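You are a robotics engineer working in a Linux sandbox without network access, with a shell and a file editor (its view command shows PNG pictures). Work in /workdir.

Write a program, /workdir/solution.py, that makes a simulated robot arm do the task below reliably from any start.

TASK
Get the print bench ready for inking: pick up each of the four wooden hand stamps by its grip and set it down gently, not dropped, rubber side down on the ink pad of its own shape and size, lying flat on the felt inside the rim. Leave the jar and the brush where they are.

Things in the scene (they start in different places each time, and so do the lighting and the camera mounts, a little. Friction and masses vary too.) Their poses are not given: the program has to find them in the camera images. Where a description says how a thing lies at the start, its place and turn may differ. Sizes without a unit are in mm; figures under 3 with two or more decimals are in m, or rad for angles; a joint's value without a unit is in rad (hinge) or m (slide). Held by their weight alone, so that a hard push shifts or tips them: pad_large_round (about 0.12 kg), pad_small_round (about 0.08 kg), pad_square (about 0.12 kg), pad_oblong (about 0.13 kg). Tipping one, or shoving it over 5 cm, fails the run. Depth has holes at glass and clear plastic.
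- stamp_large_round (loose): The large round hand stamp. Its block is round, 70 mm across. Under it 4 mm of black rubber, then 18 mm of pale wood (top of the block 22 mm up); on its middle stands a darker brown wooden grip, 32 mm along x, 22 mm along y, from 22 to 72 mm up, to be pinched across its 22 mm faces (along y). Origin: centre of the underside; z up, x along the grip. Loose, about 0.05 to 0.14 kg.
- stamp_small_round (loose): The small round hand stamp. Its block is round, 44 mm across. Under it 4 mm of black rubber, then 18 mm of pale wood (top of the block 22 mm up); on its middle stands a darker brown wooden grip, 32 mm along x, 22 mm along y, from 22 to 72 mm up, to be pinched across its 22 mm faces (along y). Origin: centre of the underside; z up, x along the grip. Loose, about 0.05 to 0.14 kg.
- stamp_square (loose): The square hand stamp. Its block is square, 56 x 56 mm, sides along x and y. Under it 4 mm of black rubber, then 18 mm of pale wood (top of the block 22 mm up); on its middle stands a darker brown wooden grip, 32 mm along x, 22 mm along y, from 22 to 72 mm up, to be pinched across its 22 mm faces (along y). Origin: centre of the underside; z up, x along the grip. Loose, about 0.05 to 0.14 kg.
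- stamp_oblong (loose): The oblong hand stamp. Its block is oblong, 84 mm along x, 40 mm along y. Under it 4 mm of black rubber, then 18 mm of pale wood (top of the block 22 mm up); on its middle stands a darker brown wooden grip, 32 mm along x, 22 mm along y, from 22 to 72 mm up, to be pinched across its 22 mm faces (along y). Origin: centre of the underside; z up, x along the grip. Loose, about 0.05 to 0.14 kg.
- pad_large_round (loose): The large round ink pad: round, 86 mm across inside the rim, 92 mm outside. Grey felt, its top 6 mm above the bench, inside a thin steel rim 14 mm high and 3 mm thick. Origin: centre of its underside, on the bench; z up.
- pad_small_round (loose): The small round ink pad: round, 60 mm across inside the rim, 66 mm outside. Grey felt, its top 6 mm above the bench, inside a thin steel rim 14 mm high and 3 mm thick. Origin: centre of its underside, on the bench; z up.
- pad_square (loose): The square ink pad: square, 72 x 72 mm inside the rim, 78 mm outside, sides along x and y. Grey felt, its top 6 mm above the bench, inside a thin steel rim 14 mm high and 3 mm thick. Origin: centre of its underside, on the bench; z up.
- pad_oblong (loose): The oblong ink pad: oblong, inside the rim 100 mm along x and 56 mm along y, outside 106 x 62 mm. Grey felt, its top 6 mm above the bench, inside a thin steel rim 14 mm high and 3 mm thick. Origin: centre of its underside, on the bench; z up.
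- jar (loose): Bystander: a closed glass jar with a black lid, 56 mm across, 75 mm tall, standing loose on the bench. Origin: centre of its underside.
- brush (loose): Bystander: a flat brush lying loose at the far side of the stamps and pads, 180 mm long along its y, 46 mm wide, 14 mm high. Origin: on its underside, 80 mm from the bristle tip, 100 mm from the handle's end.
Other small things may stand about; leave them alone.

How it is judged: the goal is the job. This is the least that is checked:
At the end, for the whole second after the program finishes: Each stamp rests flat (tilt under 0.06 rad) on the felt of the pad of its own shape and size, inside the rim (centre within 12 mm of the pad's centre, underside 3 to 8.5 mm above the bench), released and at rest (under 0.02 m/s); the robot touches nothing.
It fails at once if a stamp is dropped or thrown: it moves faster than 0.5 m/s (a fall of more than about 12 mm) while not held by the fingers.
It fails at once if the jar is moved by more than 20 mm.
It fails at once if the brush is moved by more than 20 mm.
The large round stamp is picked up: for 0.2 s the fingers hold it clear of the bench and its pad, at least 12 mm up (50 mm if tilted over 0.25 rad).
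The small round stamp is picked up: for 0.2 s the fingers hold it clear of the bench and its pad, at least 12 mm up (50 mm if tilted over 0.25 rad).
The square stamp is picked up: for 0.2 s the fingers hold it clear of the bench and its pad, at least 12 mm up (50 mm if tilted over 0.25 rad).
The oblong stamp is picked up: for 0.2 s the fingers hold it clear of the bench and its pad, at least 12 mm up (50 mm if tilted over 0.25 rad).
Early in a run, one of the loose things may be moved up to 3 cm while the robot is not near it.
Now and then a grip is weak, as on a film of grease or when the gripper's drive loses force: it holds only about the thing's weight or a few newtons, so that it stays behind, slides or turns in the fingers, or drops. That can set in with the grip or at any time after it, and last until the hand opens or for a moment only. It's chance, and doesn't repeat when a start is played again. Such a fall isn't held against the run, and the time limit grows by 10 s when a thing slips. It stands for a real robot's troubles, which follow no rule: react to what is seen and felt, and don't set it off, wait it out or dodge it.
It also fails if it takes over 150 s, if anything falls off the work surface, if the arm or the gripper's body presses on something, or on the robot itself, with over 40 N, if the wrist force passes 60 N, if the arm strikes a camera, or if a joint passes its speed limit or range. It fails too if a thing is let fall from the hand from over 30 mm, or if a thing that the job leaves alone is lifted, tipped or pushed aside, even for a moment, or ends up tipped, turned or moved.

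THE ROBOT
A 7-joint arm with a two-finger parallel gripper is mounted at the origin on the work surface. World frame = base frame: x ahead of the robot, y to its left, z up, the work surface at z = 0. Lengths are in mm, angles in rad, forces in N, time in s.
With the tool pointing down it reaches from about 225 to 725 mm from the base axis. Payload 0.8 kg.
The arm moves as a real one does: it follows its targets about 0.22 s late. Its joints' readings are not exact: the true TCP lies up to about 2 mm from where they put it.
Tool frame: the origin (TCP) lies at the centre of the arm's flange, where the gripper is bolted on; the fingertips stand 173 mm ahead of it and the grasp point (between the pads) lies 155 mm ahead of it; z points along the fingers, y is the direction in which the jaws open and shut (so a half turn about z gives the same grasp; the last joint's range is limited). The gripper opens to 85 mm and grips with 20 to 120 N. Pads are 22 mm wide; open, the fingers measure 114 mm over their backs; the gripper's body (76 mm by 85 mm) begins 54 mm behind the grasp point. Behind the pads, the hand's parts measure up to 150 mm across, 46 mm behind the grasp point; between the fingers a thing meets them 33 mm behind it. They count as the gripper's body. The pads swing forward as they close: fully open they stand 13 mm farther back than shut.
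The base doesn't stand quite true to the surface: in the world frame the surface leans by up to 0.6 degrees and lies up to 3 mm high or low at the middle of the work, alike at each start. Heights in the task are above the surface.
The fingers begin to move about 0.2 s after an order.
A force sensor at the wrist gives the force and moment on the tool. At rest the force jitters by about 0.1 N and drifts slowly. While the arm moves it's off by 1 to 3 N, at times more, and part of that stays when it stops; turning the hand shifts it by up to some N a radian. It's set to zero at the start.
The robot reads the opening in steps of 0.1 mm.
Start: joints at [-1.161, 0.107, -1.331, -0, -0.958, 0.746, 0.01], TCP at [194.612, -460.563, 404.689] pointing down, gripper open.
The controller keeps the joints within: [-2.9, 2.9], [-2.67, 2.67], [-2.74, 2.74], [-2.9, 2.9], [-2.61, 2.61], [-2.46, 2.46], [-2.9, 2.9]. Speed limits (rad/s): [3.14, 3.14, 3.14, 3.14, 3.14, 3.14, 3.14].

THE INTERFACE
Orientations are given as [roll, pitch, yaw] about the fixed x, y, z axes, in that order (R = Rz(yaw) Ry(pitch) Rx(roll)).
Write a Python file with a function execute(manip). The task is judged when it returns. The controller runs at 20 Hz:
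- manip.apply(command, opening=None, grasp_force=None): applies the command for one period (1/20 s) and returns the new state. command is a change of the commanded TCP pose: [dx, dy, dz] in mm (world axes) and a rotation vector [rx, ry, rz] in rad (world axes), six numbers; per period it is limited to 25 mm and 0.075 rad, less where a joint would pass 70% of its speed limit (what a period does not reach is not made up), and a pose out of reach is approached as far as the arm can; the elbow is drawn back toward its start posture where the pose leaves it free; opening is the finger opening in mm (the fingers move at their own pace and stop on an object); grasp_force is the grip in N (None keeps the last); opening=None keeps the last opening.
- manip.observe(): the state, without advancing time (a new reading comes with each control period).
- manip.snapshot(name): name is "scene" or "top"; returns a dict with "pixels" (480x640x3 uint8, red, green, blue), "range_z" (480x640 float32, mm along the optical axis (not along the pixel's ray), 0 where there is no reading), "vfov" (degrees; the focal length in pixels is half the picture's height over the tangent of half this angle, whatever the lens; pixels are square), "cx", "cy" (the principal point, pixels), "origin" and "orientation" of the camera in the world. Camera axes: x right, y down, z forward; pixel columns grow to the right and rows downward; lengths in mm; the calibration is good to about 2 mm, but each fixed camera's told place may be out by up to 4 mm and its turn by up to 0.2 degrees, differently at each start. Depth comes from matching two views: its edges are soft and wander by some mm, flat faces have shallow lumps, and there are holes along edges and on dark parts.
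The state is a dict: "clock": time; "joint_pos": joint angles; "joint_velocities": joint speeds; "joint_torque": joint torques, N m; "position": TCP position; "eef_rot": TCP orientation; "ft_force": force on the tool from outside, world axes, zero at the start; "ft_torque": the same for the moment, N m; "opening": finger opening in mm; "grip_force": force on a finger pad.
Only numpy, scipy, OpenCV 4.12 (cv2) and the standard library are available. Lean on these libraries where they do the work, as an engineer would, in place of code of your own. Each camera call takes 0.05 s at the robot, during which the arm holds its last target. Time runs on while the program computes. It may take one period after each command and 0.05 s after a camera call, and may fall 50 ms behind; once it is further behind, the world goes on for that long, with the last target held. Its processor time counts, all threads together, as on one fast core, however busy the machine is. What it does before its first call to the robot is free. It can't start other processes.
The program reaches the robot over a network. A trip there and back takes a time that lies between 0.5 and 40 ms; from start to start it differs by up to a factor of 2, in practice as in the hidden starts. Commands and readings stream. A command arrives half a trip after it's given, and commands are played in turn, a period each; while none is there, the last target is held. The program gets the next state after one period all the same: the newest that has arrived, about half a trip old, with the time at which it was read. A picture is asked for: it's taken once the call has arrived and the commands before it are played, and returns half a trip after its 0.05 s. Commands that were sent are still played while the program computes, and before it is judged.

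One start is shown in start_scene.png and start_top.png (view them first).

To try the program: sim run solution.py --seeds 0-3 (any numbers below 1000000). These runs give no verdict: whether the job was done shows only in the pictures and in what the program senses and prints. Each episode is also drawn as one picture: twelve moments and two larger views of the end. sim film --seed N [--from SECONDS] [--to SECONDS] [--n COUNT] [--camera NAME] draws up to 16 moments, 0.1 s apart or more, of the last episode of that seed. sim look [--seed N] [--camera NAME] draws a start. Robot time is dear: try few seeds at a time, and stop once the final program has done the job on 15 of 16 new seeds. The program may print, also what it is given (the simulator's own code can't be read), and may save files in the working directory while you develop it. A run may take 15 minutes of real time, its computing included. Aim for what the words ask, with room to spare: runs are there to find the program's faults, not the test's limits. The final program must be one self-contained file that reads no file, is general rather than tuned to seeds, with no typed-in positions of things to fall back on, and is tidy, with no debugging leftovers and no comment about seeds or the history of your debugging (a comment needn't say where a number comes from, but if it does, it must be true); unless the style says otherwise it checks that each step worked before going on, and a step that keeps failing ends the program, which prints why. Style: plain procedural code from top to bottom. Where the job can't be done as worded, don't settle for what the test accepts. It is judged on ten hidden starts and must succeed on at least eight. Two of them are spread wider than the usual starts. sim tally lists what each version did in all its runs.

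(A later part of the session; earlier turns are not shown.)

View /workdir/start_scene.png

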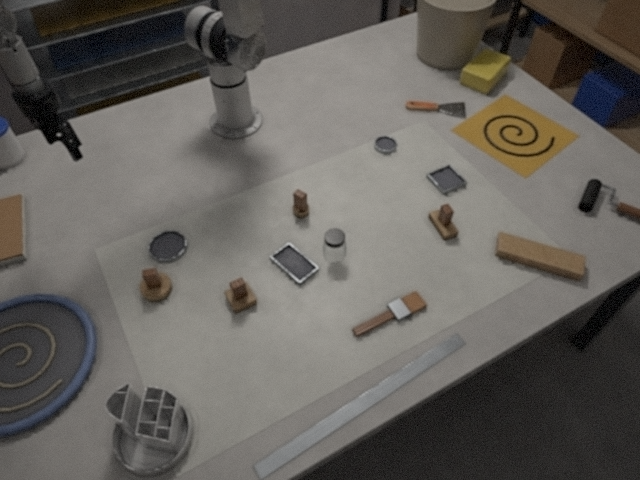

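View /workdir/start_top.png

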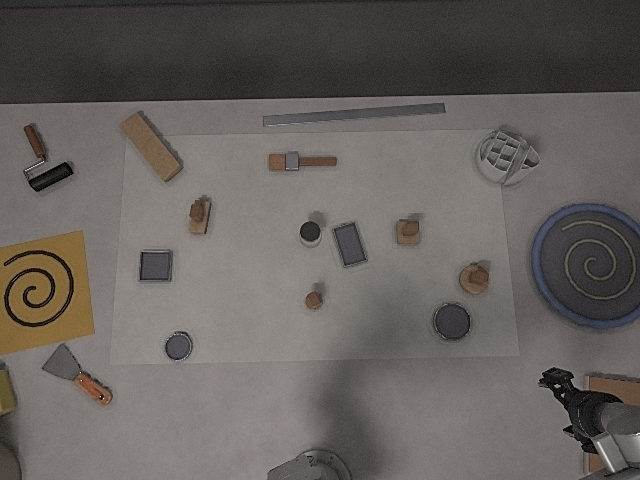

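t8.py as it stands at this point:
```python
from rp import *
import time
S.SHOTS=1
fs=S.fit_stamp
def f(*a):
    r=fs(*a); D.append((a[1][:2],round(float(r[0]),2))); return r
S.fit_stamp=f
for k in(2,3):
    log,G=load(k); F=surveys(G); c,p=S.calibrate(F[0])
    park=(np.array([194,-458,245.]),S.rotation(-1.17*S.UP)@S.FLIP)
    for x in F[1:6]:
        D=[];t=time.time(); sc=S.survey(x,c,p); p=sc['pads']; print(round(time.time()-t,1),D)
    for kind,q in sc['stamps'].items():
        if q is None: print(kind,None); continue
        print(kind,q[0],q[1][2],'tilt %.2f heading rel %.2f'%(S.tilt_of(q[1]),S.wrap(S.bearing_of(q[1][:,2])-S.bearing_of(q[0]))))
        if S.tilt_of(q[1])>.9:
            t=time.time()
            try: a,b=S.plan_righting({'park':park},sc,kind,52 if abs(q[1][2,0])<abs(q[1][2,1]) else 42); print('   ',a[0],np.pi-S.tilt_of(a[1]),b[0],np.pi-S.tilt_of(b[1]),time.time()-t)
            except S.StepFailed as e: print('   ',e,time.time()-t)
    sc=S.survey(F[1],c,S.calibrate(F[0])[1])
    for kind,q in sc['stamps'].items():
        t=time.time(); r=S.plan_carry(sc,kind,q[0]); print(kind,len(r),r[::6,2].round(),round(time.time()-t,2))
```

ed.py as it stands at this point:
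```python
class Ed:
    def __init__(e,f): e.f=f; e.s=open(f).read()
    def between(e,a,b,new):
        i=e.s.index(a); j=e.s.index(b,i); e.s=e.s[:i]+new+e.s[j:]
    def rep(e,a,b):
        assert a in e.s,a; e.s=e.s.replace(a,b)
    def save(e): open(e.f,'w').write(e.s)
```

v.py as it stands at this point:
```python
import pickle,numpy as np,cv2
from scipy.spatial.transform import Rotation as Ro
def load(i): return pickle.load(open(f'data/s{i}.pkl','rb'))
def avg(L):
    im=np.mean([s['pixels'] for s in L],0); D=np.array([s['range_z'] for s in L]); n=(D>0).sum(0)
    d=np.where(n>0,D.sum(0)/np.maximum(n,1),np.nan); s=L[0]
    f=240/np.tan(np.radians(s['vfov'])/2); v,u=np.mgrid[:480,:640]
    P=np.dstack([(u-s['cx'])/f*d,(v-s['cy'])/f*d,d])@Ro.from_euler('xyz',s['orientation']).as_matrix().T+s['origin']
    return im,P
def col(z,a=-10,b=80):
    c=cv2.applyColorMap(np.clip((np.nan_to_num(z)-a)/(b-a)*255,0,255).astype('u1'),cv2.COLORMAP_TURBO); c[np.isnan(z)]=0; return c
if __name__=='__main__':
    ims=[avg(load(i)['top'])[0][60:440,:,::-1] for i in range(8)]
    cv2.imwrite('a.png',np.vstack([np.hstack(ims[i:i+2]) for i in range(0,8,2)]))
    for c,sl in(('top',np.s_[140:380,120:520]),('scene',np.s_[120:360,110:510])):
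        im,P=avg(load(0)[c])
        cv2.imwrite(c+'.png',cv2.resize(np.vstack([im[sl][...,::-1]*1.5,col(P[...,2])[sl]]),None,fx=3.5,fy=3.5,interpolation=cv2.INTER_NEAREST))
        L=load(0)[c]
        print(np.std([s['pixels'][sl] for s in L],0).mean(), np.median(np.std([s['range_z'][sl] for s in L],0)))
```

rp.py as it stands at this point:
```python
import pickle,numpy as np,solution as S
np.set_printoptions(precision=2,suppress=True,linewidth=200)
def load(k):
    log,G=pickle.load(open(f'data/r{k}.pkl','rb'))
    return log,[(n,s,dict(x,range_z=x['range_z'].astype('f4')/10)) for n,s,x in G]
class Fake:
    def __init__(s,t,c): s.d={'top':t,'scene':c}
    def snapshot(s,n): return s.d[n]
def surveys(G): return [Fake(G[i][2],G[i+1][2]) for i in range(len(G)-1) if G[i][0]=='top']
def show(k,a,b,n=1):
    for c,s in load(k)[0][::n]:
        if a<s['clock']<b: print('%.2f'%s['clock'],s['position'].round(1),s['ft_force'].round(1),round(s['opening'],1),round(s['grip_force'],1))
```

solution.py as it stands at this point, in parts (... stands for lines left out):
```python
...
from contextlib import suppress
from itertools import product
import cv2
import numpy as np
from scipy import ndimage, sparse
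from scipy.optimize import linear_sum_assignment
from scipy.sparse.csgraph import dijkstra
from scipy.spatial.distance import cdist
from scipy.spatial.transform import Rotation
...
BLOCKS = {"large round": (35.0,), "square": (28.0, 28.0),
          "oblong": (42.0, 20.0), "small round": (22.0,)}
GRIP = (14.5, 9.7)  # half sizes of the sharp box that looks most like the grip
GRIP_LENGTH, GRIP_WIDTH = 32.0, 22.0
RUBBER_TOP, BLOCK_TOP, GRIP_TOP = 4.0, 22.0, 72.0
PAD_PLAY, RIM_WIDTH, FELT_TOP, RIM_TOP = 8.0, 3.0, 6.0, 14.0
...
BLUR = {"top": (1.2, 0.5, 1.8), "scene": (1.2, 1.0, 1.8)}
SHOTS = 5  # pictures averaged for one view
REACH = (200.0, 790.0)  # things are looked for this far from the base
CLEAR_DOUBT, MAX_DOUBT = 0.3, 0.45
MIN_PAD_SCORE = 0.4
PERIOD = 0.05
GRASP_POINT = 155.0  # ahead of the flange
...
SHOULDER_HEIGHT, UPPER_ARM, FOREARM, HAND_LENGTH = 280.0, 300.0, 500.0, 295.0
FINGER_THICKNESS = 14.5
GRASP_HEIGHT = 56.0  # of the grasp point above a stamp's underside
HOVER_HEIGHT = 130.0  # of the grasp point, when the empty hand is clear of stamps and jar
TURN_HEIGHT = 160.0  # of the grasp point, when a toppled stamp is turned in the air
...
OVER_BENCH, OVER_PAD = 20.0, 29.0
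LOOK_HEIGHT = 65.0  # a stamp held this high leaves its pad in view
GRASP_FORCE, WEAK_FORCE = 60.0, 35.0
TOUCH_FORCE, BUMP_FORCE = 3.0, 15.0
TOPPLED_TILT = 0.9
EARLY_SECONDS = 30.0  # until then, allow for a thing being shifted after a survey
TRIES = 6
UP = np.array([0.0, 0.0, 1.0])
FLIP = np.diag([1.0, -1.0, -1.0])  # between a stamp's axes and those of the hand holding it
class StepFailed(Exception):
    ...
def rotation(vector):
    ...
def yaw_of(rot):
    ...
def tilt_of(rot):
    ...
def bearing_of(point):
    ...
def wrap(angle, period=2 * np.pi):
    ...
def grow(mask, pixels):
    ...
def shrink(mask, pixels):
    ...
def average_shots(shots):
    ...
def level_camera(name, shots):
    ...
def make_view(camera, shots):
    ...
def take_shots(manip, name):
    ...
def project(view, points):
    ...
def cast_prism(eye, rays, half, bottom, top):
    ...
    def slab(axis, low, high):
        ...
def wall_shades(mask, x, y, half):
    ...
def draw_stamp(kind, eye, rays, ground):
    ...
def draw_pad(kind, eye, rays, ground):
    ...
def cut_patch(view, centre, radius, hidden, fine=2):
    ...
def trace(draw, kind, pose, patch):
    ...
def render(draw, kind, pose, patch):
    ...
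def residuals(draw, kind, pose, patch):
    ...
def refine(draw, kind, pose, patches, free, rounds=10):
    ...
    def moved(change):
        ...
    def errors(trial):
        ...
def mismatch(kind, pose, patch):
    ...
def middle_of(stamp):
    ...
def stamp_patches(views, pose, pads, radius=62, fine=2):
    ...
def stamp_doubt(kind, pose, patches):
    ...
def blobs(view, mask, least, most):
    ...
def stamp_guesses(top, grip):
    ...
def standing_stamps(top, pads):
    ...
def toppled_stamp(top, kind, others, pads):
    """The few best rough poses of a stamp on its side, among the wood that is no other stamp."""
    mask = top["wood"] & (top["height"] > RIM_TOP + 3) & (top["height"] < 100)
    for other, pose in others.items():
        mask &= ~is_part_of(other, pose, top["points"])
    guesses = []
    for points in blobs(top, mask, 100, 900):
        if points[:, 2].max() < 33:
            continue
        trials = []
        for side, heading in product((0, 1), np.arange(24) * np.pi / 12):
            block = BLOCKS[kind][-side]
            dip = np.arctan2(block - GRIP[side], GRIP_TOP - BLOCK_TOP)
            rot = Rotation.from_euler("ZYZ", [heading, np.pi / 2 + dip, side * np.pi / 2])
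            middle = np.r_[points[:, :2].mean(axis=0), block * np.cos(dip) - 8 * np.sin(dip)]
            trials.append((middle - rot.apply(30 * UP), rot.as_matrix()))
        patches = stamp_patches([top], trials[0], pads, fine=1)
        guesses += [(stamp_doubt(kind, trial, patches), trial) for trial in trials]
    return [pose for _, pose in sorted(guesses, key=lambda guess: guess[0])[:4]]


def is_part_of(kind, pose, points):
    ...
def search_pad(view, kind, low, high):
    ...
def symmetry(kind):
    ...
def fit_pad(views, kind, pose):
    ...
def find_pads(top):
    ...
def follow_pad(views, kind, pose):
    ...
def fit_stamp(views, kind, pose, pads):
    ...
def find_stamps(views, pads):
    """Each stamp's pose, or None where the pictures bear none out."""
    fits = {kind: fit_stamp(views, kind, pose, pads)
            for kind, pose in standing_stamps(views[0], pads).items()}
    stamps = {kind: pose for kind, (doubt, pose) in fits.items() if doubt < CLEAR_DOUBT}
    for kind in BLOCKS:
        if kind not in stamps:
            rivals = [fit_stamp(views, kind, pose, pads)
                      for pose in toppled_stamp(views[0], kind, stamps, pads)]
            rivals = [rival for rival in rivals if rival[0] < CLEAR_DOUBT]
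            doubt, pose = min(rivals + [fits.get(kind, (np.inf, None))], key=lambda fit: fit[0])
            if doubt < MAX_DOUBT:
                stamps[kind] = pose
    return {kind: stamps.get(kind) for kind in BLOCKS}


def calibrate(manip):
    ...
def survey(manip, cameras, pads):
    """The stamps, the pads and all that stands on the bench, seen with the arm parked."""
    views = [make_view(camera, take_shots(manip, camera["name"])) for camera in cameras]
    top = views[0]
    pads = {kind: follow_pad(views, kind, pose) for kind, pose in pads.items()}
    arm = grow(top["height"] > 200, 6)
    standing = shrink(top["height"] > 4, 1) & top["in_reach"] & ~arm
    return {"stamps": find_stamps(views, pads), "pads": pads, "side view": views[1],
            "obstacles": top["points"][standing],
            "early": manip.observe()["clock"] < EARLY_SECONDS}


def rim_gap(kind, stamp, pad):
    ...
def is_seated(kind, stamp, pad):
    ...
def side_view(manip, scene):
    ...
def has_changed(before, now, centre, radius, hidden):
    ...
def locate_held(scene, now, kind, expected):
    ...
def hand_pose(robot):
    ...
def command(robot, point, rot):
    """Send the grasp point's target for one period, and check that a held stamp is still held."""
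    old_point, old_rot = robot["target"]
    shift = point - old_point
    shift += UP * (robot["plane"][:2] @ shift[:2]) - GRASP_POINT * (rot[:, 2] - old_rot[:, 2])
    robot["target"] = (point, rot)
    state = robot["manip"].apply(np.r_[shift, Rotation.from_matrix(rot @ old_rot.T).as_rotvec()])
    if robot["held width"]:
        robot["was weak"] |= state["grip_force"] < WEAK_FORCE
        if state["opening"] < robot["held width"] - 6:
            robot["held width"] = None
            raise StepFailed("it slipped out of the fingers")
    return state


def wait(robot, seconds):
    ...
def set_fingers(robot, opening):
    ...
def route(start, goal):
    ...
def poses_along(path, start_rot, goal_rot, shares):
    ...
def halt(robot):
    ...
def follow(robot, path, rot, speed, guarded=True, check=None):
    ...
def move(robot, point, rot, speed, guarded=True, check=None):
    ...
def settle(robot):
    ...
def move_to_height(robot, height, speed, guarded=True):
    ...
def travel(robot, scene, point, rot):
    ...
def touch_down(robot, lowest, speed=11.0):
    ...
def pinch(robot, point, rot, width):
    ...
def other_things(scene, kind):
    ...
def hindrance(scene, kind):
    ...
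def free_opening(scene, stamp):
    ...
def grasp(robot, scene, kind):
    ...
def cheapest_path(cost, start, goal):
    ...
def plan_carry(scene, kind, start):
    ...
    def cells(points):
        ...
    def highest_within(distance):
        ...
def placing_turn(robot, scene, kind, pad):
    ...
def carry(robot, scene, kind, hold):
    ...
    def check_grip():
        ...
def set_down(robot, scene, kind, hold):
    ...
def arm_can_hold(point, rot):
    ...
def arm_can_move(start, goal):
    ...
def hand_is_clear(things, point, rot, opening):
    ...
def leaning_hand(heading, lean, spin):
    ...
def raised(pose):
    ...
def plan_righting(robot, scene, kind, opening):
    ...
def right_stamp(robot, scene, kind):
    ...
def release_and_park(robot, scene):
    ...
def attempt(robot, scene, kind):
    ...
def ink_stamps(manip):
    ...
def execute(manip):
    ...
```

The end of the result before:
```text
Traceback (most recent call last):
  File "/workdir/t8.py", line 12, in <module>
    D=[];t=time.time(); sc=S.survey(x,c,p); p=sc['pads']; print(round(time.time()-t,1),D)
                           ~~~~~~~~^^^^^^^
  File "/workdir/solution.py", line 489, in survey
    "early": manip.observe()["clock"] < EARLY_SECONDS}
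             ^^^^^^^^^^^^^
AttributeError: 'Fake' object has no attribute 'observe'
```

```bash
cd /workdir; sed -i "s/^    def snapshot(s,n): return s.d\[n\]/&\n    def observe(s): return {'clock':0}/" rp.py; OPENBLAS_NUM_THREADS=1 python3 t8.py
```

```text
1.1 [('ob', 0.12), ('sq', 0.1), ('la', 0.13), ('sm', 0.16)]
0.9 [('ob', 0.12), ('sq', 0.1), ('la', 0.1), ('sm', 0.13)]
1.7 [('ob', 0.12), ('la', 0.1), ('sm', 0.15), ('sq', 0.21), ('sq', 0.21), ('sq', 0.83), ('sq', 0.91)]
2.5 [('la', 0.1), ('sm', 0.16), ('sq', 0.21), ('sq', 0.2), ('sq', 0.84), ('sq', 0.91), ('ob', 0.15), ('ob', 0.65), ('ob', 0.49), ('ob', 0.51)]
3.2 [('la', 0.1), ('sq', 0.2), ('sq', 0.2), ('sq', 0.92), ('sq', 0.86), ('ob', 0.15), ('ob', 0.5), ('ob', 0.52), ('ob', 0.59), ('sm', 0.18), ('sm', 0.76), ('sm', 0.74), ('sm', 0.16)]
large round [ 392.84 -385.1     6.39] [0.   0.01 1.  ] tilt 0.01 heading rel -0.93
square [441.42  38.37  32.38] [ 0.06  0.96 -0.28] tilt 1.86 heading rel 2.64
    [389.81  61.25  24.01] 0.09999999999999831 [437.8   43.93  24.01] 0.10000000000000053 0.009644269943237305
oblong [ 550.77 -141.39   22.72] [ 0.02  0.99 -0.17] tilt 1.74 heading rel 2.09
    [535.02 -84.78  25.89] 0.6883261715531344 [ 515.88 -159.58   57.41] 1.0499999999999998 0.007626056671142578
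small round [530.18  64.95  22.1 ] [-0.8  -0.6  -0.03] tilt 1.60 heading rel -0.36
    [586.89  51.25  24.01] 0.0999999999999992 [451.32 190.81  24.01] 0.10000000000000142 0.016910791397094727
large round 73 [20. 20. 20. 20. 20. 20. 20. 20. 20. 20. 29. 29. 29.] 0.02
square 110 [20. 20. 20. 20. 20. 20. 20. 20. 20. 20. 20. 20. 20. 20. 20. 20. 29. 29. 29.] 0.02
oblong 127 [20. 20. 20. 20. 20. 20. 20. 20. 20. 20. 20. 20. 20. 20. 20. 20. 20. 20. 20. 29. 29. 29.] 0.02
small round 55 [20. 20. 20. 20. 20. 20. 21. 20. 29. 29.] 0.01
1.0 [('sq', 0.11), ('sm', 0.17), ('la', 0.12), ('ob', 0.11)]
2.1 [('sq', 0.1), ('sm', 0.16), ('la', 0.51), ('ob', 0.1), ('la', 0.53), ('la', 0.74), ('la', 0.52), ('la', 0.52)]
2.7 [('sm', 0.15), ('sq', 0.46), ('ob', 0.1), ('la', 0.53), ('la', 0.52), ('la', 0.49), ('la', 0.76), ('sq', 0.16), ('sq', 0.16), ('sq', 0.28), ('sq', 0.58)]
3.6 [('sm', 0.17), ('ob', 0.46), ('la', 0.52), ('la', 0.51), ('la', 0.52), ('la', 0.76), ('sq', 0.44), ('sq', 0.37), ('sq', 0.15), ('sq', 0.15), ('ob', 0.16), ('ob', 0.16), ('ob', 0.56), ('ob', 0.56)]
4.1 [('ob', 0.47), ('la', 0.53), ('la', 0.53), ('la', 0.55), ('la', 0.52), ('sq', 0.45), ('sq', 0.37), ('sq', 0.16), ('sq', 0.36), ('ob', 0.16), ('ob', 0.16), ('ob', 0.56), ('ob', 0.56), ('sm', 0.19), ('sm', 0.25), ('sm', 0.25), ('sm', 0.19)]
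large round None
square [487.33  11.7   27.8 ] [-0.99  0.09  0.09] tilt 1.48 heading rel 1.70
    [479.67  60.91  32.19] 0.4329020857541219 [382.23 -77.48  50.  ] 1.0499999999999998 0.009969472885131836
oblong [ 439.83 -223.66   21.58] [-0.    0.99 -0.12] tilt 1.69 heading rel -1.03
    it has toppled where the hand cannot get at its grip 0.029977798461914062
small round [495.26 191.49  24.4 ] [-0.98  0.14 -0.12] tilt 1.69 heading rel 0.90
    it has toppled where the hand cannot get at its grip 0.029721736907958984
large round 150 [20. 20. 20. 20. 20. 20. 20. 20. 20. 20. 20. 20. 20. 20. 20. 20. 20. 20. 20. 20. 20. 20. 22. 29. 29.] 0.02
square 67 [20. 20. 20. 20. 20. 29. 29. 29. 20. 29. 29. 29.] 0.02
oblong 24 [21. 20. 29. 34.] 0.02
small round 48 [20. 20. 20. 20. 20. 20. 29. 29.] 0.01
```

```bash
cd /workdir; python3 - <<'E'
from ed import Ed
e=Ed('solution.py')
e.rep('''    mask = top["wood"] & (top["height"] > RIM_TOP + 3) & (top["height"] < 100)
''','''    rubber = (top["light"] < 0.5) & grow(top["wood"], 16)
    mask = (top["wood"] | rubber) & (top["height"] > RIM_TOP + 3) & (top["height"] < 100)
''')
e.rep('''            rivals = [fit_stamp(views, kind, pose, pads)
                      for pose in toppled_stamp(views[0], kind, stamps, pads)]
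''','''            # A toppled stamp shows its rubber, which must not be masked as some other thing.
            bare = [dict(view, hides_stamp=grow(shrink(np.isnan(view["height"]), 1), 3))
                    for view in views]
            rivals = [fit_stamp(bare, kind, pose, pads)
                      for pose in toppled_stamp(bare[0], kind, stamps, pads)]
''')
e.rep('''    arm = grow(top["height"] > 200, 6)''','''    arm = grow(top["height"] > 200, 6)''')
e.save()
E
OPENBLAS_NUM_THREADS=1 python3 t8.py | grep -v '\] 0.0[0-9]$' | tail -11
cat > inj.py <<'E'


_cmd,_carry,_pc=command,carry,plan_carry; _J={'done':set(),'k':None}
def carry(r,s,k,h):
    _J.update(k=k,pad=s['pads'][k][0])
    try: return _carry(r,s,k,h)
    finally: _J['k']=None
def plan_carry(s,k,a):
    r=_pc(s,k,a)
    if k in HIGH and k not in _J['done']: r[:,2]=np.maximum(r[:,2],75)
    _J['at']=r[int(len(r)*.5),:2]
    return r
def command(r,p,rot):
    k=_J['k']
    if r['held width'] and k in DROP and k not in _J['done'] and np.linalg.norm(p[:2]-_J['at'])<12:
        _J['done'].add(k); _J['n']=0; m=r['manip']; ap=m.apply; _L.append('INJECT')
        def apply(c,opening=None,grasp_force=None):
            _J['n']+=1
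            if _J['n']==6: m.apply=ap; return ap(c,0)
            return ap(c,23)
        m.apply=apply
    return _cmd(r,p,rot)
E
(cat solution.py wrap.py inj.py; echo "DROP=list(BLOCKS); HIGH=[]") > devinj.py; sim run devinj.py --seeds 2
(cat solution.py wrap.py inj.py; echo "DROP=HIGH=['large round','oblong']") > devinj.py; sim run devinj.py --seeds 4
(cat solution.py wrap.py inj.py; echo "DROP=HIGH=['square','small round']") > devinj.py; sim run devinj.py --seeds 7
```

```text
1.9 [('sq', 0.1), ('sm', 0.16), ('la', 0.51), ('ob', 0.1), ('la', 0.13), ('la', 0.15), ('la', 0.13), ('la', 0.14)]
2.4 [('sm', 0.15), ('sq', 0.46), ('ob', 0.1), ('la', 0.13), ('la', 0.15), ('la', 0.13), ('la', 0.13), ('sq', 0.17), ('sq', 0.17), ('sq', 0.22), ('sq', 0.22)]
2.9 [('sm', 0.17), ('ob', 0.46), ('la', 0.19), ('la', 0.19), ('la', 0.2), ('la', 0.2), ('sq', 0.17), ('sq', 0.17), ('sq', 0.22), ('sq', 0.23), ('ob', 0.18), ('ob', 0.18), ('ob', 0.18), ('ob', 0.18)]
3.6 [('ob', 0.47), ('la', 0.17), ('la', 0.17), ('la', 0.19), ('la', 0.19), ('sq', 0.18), ('sq', 0.18), ('sq', 0.23), ('sq', 0.53), ('ob', 0.18), ('ob', 0.61), ('ob', 0.18), ('ob', 0.56), ('sm', 0.43), ('sm', 0.44), ('sm', 0.44), ('sm', 0.43)]
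large round [ 524.04 -290.45   39.88] [ 0.05  0.94 -0.35] tilt 1.93 heading rel -1.95
    it has toppled where the hand cannot get at its grip 0.02850937843322754
square [487.45  11.96  27.86] [-0.99  0.09  0.08] tilt 1.49 heading rel 1.70
    [479.59  61.17  31.92] 0.4394454025642296 [382.23 -77.48  50.  ] 1.0499999999999998 0.009266853332519531
oblong [ 440.31 -223.68   21.7 ] [-0.    0.99 -0.13] tilt 1.71 heading rel -1.03
    it has toppled where the hand cannot get at its grip 0.031957387924194336
small round None
seed 2: ran (126.94 s, 8.95 s of it while the program computed)
  peaks (forces smoothed over 0.04 s; joint_speed as a share of its limit): {'wrist_N': 15.27, 'joint_speed': 0.31}
  printed:
    3.0 la: gap -406.4 z -0.4 t 0.03 pm 5.9 | sq: gap -375.5 z -0.3 t 0.02 pm 4.4 | ob: gap -639.3 z -1.8 t 0.04 pm 4.0 | sm: gap -399.4 z -2.5 t 0.06 pm 4.1
    The large round stamp: the grip went weak.
          large round t 8.6 op 54>21.6 F 57, plan len 496 max 29 high 0.00, INJECT, touch 2.7 end 12.9
    17.4 la: gap -224.3 z 0.2 t 0.01 pm 0.1 | sq: gap -350.1 z 0.1 t 0.02 pm 0.1 | ob: gap -638.8 z -1.8 t 0.05 pm 0.0 | sm: gap -399.4 z -2.3 t 0.06 pm 0.1
          large round t 22.0 op 54>21.4 F 59, plan len 251 max 29 high 0.00, seen [0.6 2.1 0.3], touch 5.8 end 28.4
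    32.8 la: gap 7.5 z 6.0 t 0.02 pm 0.7 | sq: gap -350.1 z 0.4 t 0.02 pm 0.1 | ob: gap -639.1 z -1.8 t 0.05 pm 0.1 | sm: gap -399.5 z -2.2 t 0.06 pm 0.0
    The square stamp: the grip went weak.
          square t 37.5 op 54>21.3 F 60, plan len 439 max 29 high 0.00, INJECT, touch 21.1 end 40.7
    45.6 la: gap 7.5 z 6.2 t 0.00 pm 0.3 | sq: gap -179.5 z 0.6 t 0.04 pm 0.1 | ob: gap -638.7 z -1.8 t 0.05 pm 0.0 | sm: gap -399.4 z -2.1 t 0.06 pm 0.0
          square t 50.9 op 54>21.3 F 59, plan len 253 max 29 high 0.00, seen [ 3.7 -1.1  1.2], touch 5.3 end 57.4
    63.2 la: gap 7.2 z 6.1 t 0.02 pm 0.1 | sq: gap 5.5 z 6.4 t 0.02 pm 0.1 | ob: gap -638.6 z -1.8 t 0.05 pm 0.0 | sm: gap -399.4 z -2.1 t 0.06 pm 0.1
    The oblong stamp: the grip went weak.
          oblong t 69.6 op 54>21.3 F 60, plan len 714 max 29 high 0.00, INJECT, touch 21.9 end 73.9
    78.4 la: gap 7.4 z 6.0 t 0.01 pm 0.1 | sq: gap 5.5 z 6.0 t 0.03 pm 0.1 | ob: gap -348.2 z -0.4 t 0.02 pm 0.0 | sm: gap -399.4 z -2.2 t 0.06 pm 0.1
          oblong t 83.3 op 54>21.3 F 60, plan len 378 max 29 high 0.00, seen [-1.3  0.9  0.1], touch 5.9 end 90.7
    95.3 la: gap 7.4 z 6.1 t 0.00 pm 0.0 | sq: gap 6.2 z 6.4 t 0.02 pm 0.5 | ob: gap 6.2 z 5.8 t 0.00 pm 0.2 | sm: gap -399.5 z -2.5 t 0.06 pm 0.1
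    The small round stamp: the grip went weak.
          small round t 100.9 op 54>21.3 F 60, plan len 420 max 29 high 0.00, INJECT, touch 21.4 end 104.2
    109.0 la: gap 7.2 z 6.2 t 0.01 pm 0.1 | sq: gap 6.0 z 6.1 t 0.02 pm 0.1 | ob: gap 6.6 z 5.8 t 0.00 pm 0.4 | sm: gap -207.2 z -0.6 t 0.06 pm 0.1
          small round t 114.2 op 54>21.3 F 59, plan len 224 max 29 high 0.00, seen [ 0.2  4.5 -1.1], touch 5.6 end 120.6
    125.3 la: gap 7.4 z 6.0 t 0.00 pm 0.0 | sq: gap 5.9 z 5.9 t 0.02 pm 0.1 | ob: gap 6.5 z 5.8 t 0.00 pm 0.1 | sm: gap 6.5 z 5.5 t 0.04 pm 0.5
    All four stamps are seen on their pads.
    log 3055442 [-1.2 -0.3 -2.1 -0.  -1.1  0.3 -1.5] [ 0.8  0.6 -1.1  0.  -0.7  0.8  0.5]
seed 2 drawn, picture: /workdir/pics/film_19_2.png
1 run
seed 4: ran (142.59 s, 9.64 s of it while the program computed)
  peaks (forces smoothed over 0.04 s; joint_speed as a share of its limit): {'wrist_N': 7.31, 'joint_speed': 0.49}
  printed:
    2.9 la: gap -303.4 z -1.1 t 0.01 pm 4.3 | sq: gap -452.1 z -1.1 t 0.01 pm 2.8 | ob: gap -556.1 z -1.1 t 0.02 pm 3.4 | sm: gap -121.1 z -0.9 t 0.02 pm 0.5
    The large round stamp: the grip went weak.
          large round t 9.2 op 54>21.3 F 58, plan len 317 max 29 high 0.00, INJECT end 12.3
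    17.6 la: gap -209.4 z 39.2 t 1.99 pm 18.3 | sq: gap -452.0 z -1.2 t 0.01 pm 0.1 | ob: gap -556.2 z -0.9 t 0.01 pm 0.1 | sm: gap -120.8 z -1.5 t 0.01 pm 0.0
          RIGHT large round op 52 take [597.5  48.   25.7] 0.74 put [537.3  53.9  52.9] 1.25, touch 14.5 end 32.9
    38.5 la: gap -289.1 z -1.0 t 0.01 pm 0.1 | sq: gap -452.0 z -1.2 t 0.01 pm 0.0 | ob: gap -556.6 z -0.9 t 0.01 pm 0.1 | sm: gap -120.9 z -1.1 t 0.02 pm 0.1
          large round t 44.2 op 54>21.3 F 59, plan len 317 max 29 high 0.00, seen [-0.4  1.3 -0.1], touch 6.0 end 51.1
    55.5 la: gap 6.6 z 5.8 t 0.03 pm 0.9 | sq: gap -452.0 z -1.1 t 0.01 pm 0.0 | ob: gap -555.9 z -0.7 t 0.02 pm 0.1 | sm: gap -120.8 z -1.3 t 0.02 pm 0.0
          square t 61.7 op 54>21.2 F 59, plan len 491 max 29 high 0.00, seen [ 0.3  0.1 -0.2], touch 6.2 end 69.9
    74.4 la: gap 6.7 z 5.3 t 0.03 pm 0.1 | sq: gap 6.3 z 5.6 t 0.02 pm 1.7 | ob: gap -556.4 z -0.6 t 0.01 pm 0.1 | sm: gap -120.8 z -1.0 t 0.02 pm 0.0
    The oblong stamp: the grip went weak.
          oblong t 80.3 op 54>21.2 F 59, plan len 587 max 29 high 0.00, INJECT end 84.4
    88.5 la: gap 6.8 z 5.6 t 0.02 pm 0.1 | sq: gap 6.1 z 5.8 t 0.03 pm 0.1 | ob: gap -202.2 z 22.9 t 1.75 pm 0.1 | sm: gap -121.0 z -1.2 t 0.01 pm 0.1
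          RIGHT oblong op 52 take [ 382.6 -217.3   25.8] 0.70 put [ 405.3 -171.3   57.8] 1.05, touch 16.1 end 102.2
    107.3 la: gap 7.0 z 5.4 t 0.02 pm 0.2 | sq: gap 6.3 z 5.6 t 0.02 pm 0.1 | ob: gap -223.8 z -1.2 t 0.04 pm 0.0 | sm: gap -120.9 z -1.4 t 0.02 pm 0.0
          oblong t 112.3 op 54>21.2 F 60, plan len 213 max 29 high 0.00, seen [1.8 0.2 0. ], touch 6.1 end 118.4
    122.7 la: gap 6.8 z 5.4 t 0.02 pm 0.1 | sq: gap 6.3 z 5.4 t 0.03 pm 0.0 | ob: gap 5.6 z 4.8 t 0.02 pm 0.4 | sm: gap -120.9 z -1.3 t 0.02 pm 0.1
          small round t 129.2 op 54>21.6 F 59, plan len 133 max 29 high 0.00, seen [-2.5 -0.2 -1.5], touch 5.9 end 134.7
    140.9 la: gap 6.6 z 5.5 t 0.03 pm 0.0 | sq: gap 6.4 z 5.8 t 0.02 pm 0.1 | ob: gap 5.7 z 4.7 t 0.02 pm 0.1 | sm: gap 5.8 z 4.8 t 0.00 pm 0.7
    All four stamps are seen on their pads.
    log 2965146 [-1.3 -0.3 -2.1 -0.7 -1.   0.3 -2.4] [ 0.9  1.  -0.9  1.  -0.7  1.   1. ]
seed 4 drawn, picture: /workdir/pics/film_20_4.png
1 run
seed 7: ran (124.95 s, 8.29 s of it while the program computed)
  peaks (forces smoothed over 0.04 s; joint_speed as a share of its limit): {'wrist_N': 7.13, 'joint_speed': 0.48}
  printed:
    2.8 la: gap -115.4 z -0.4 t 0.02 pm 1.2 | sq: gap -648.3 z 0.6 t 0.02 pm 0.4 | ob: gap -124.4 z 0.2 t 0.06 pm 2.1 | sm: gap -633.7 z -1.2 t 0.07 pm 3.5
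          large round t 8.8 op 54>21.3 F 59, plan len 137 max 29 high 0.00, seen [-1.2  0.1  0.6], touch 5.9 end 14.3
    19.0 la: gap 4.6 z 5.8 t 0.01 pm 1.0 | sq: gap -648.4 z 0.8 t 0.02 pm 0.1 | ob: gap -136.9 z -0.1 t 0.05 pm 24.6 | sm: gap -633.6 z -1.2 t 0.07 pm 0.1
    The square stamp: the grip went weak.
          square t 23.7 op 54>21.3 F 59, plan len 788 max 29 high 0.00, INJECT end 28.4
    33.6 la: gap 2.8 z 5.8 t 0.02 pm 2.1 | sq: gap -381.3 z 33.0 t 1.89 pm 0.0 | ob: gap -137.3 z 0.2 t 0.06 pm 0.4 | sm: gap -633.7 z -1.1 t 0.07 pm 0.0
          RIGHT square op 52 take [526.5 -68.7  26. ] 0.64 put [487.6 -48.9  53.4] 1.25, touch 19.5 end 47.8
    53.5 la: gap 2.8 z 5.9 t 0.02 pm 0.0 | sq: gap -394.8 z 0.2 t 0.05 pm 0.0 | ob: gap -137.5 z 0.2 t 0.06 pm 0.0 | sm: gap -633.6 z -1.2 t 0.06 pm 0.0
          square t 59.4 op 54>21.3 F 59, plan len 491 max 29 high 0.00, seen [-2.1  0.7 -0.3], touch 6.3 end 67.5
    73.2 la: gap 2.9 z 5.8 t 0.02 pm 0.1 | sq: gap 6.9 z 5.5 t 0.01 pm 0.3 | ob: gap -137.3 z 0.3 t 0.07 pm 0.0 | sm: gap -634.3 z -1.0 t 0.06 pm 0.0
          oblong t 79.2 op 54>21.3 F 59, plan len 160 max 29 high 0.00, seen [-4.3  1.3  0. ], touch 5.8 end 85.2
    90.6 la: gap 2.9 z 6.0 t 0.02 pm 0.1 | sq: gap 7.3 z 5.7 t 0.01 pm 0.3 | ob: gap 5.8 z 6.0 t 0.01 pm 0.1 | sm: gap -633.6 z -1.2 t 0.07 pm 0.0
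    The small round stamp: the grip went weak.
          small round t 97.5 op 54>21.3 F 59, plan len 714 max 29 high 0.00, INJECT end 102.2
    106.4 la: gap 2.6 z 5.8 t 0.01 pm 0.1 | sq: gap 7.4 z 5.8 t 0.01 pm 0.1 | ob: gap 5.8 z 5.9 t 0.01 pm 0.3 | sm: gap -316.3 z 0.2 t 0.05 pm 0.1
          small round t 111.9 op 54>21.3 F 59, plan len 345 max 29 high 0.00, seen [0.1 0.1 1.7], touch 5.6 end 119.2
    123.4 la: gap 2.7 z 5.8 t 0.02 pm 0.0 | sq: gap 7.3 z 5.6 t 0.01 pm 0.0 | ob: gap 5.8 z 6.0 t 0.01 pm 0.3 | sm: gap 6.4 z 7.3 t 0.02 pm 0.8
    All four stamps are seen on their pads.
    log 2931572 [-1.2 -0.4 -2.1 -0.  -1.   0.3 -2.4] [ 0.8  1.  -0.7  0.9 -0.6  1.4  0.8]
seed 7 drawn, picture: /workdir/pics/film_21_7.png
1 run
```

View /workdir/pics/film_21_7.png

```bash
cd /workdir; cat > t9.py <<'E'
from rp import *
import cv2,sys
from v import col
S.SHOTS=1
log,G=load(2931572);F=surveys(G);c,p=S.calibrate(F[0]);sc=S.survey(F[1],c,p); k='large round'; pad=sc['pads'][k]
print([S.fit_pad([S.make_view(x,[F[1].snapshot(x['name'])])],k,pad)[0]-pad[0] for x in c])
s2=S.survey(F[2],c,sc['pads']); print(s2['stamps'][k][0]-pad[0], s2['pads'][k][0]-pad[0])
T=[]
for g in (G[3],G[5],G[7],G[2],G[6],G[-2]):
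    cam=c[g[0]=='scene']; u,w=S.project(cam,pad[0]+15*S.UP).astype(int); T.append(cv2.resize(cv2.convertScaleAbs(g[2]['pixels'][w-35:w+35,u-35:u+35,::-1],alpha=1.6),(420,420),interpolation=cv2.INTER_CUBIC))
cv2.imwrite('a.png',np.vstack([np.hstack(T[:3]),np.hstack(T[3:])]))
show(2931572,11,15.2,3)
E
python3 t9.py
```

View /workdir/a.png

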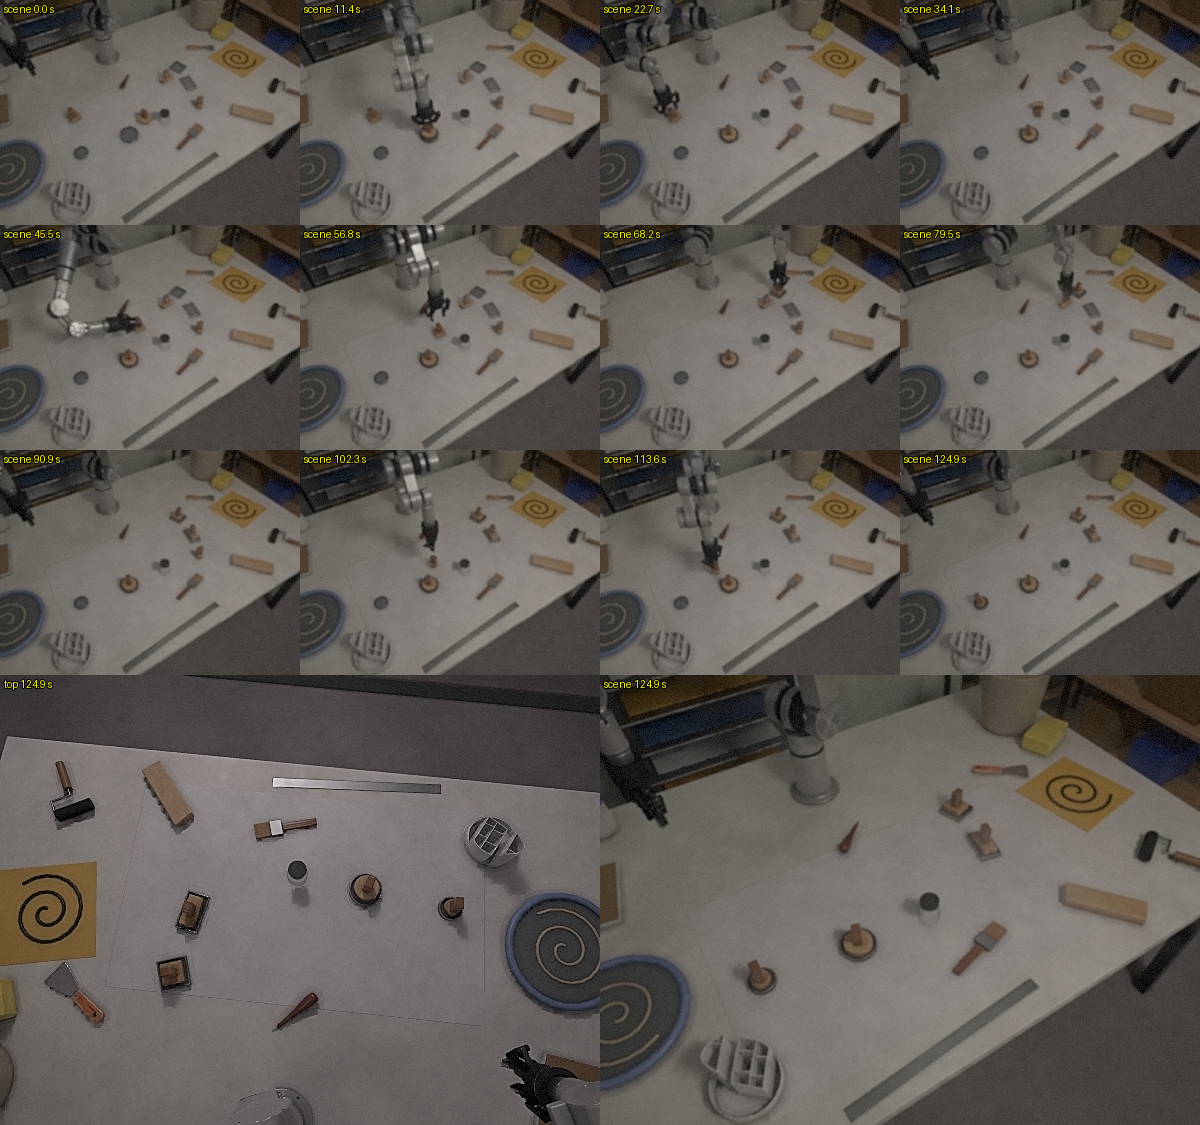

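```text
[array([0.15, 0.13, 0.  ]), array([-1.15, -0.29,  0.  ])]
[ 2.48 -0.02  5.81] [-2.15 -1.05  0.  ]
11.05 [ 609.3 -166.4  239.8] [ 0.1  0.4 -1.1] 21.3 58.6
11.20 [ 610.6 -167.1  240.2] [-0.4  0.1 -0.8] 21.3 58.6
11.35 [ 611.  -167.3  240.3] [-0.3 -0.  -1. ] 21.3 58.6
11.50 [ 611.1 -167.5  240.3] [ 0.1 -0.  -1.1] 21.3 58.6
11.96 [ 611.2 -167.7  240.3] [-0.1 -0.1 -1. ] 21.3 58.6
12.11 [ 611.2 -167.7  240.3] [ 0.1  0.1 -1.1] 21.3 58.6
12.26 [ 612.1 -167.9  240. ] [ 0.2 -0.  -0.9] 21.3 58.6
12.41 [ 612.7 -168.1  236.8] [-0.3  0.1 -1.3] 21.3 58.6
12.56 [ 613.  -168.2  234.7] [-0.1  0.2 -1. ] 21.3 58.6
12.71 [ 612.7 -168.1  233.4] [-0.3  0.4 -0.9] 21.3 58.6
12.86 [ 612.7 -168.1  232.4] [ 0.2  0.2 -0.9] 21.3 58.6
13.01 [ 612.5 -168.   230.6] [-0.1 -0.2 -1.1] 21.3 58.6
13.16 [ 612.5 -168.1  229. ] [ 0.1 -0.  -1. ] 21.3 58.6
13.31 [ 612.5 -168.2  227.4] [ 0.  -0.1 -1.1] 21.3 58.6
13.46 [ 612.5 -168.2  225.7] [ 0.   0.  -1.1] 21.3 58.6
13.61 [ 612.6 -168.   224.1] [-0.   0.3 -1.3] 21.3 58.6
13.76 [ 612.6 -168.   222.4] [-0.1 -0.4 -1.2] 21.3 58.6
13.91 [ 612.6 -168.   220.8] [-0.2  0.1 -1. ] 21.3 58.6
14.06 [ 612.6 -168.   219.1] [ 0.   0.1 -1.3] 21.3 58.6
14.21 [ 612.6 -167.9  217.6] [-0.8  0.2  2.3] 21.3 59.2
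14.36 [ 612.8 -168.   217.6] [-1.   0.1  2.8] 21.3 59.1
14.51 [ 612.8 -168.   217.6] [-0.9  0.3  3.2] 21.3 59.1
14.66 [ 612.4 -167.9  215.4] [-0.5  0.4 -0.5] 39.7 0.0
14.81 [ 612.6 -168.   215.7] [-0.   0.2  0. ] 39.9 0.0
14.96 [ 612.5 -167.9  215.6] [ 0.3 -0.3 -0.2] 39.9 0.0
15.11 [ 612.2 -167.9  215.5] [ 0.  -0.3 -0. ] 39.9 0.0
```

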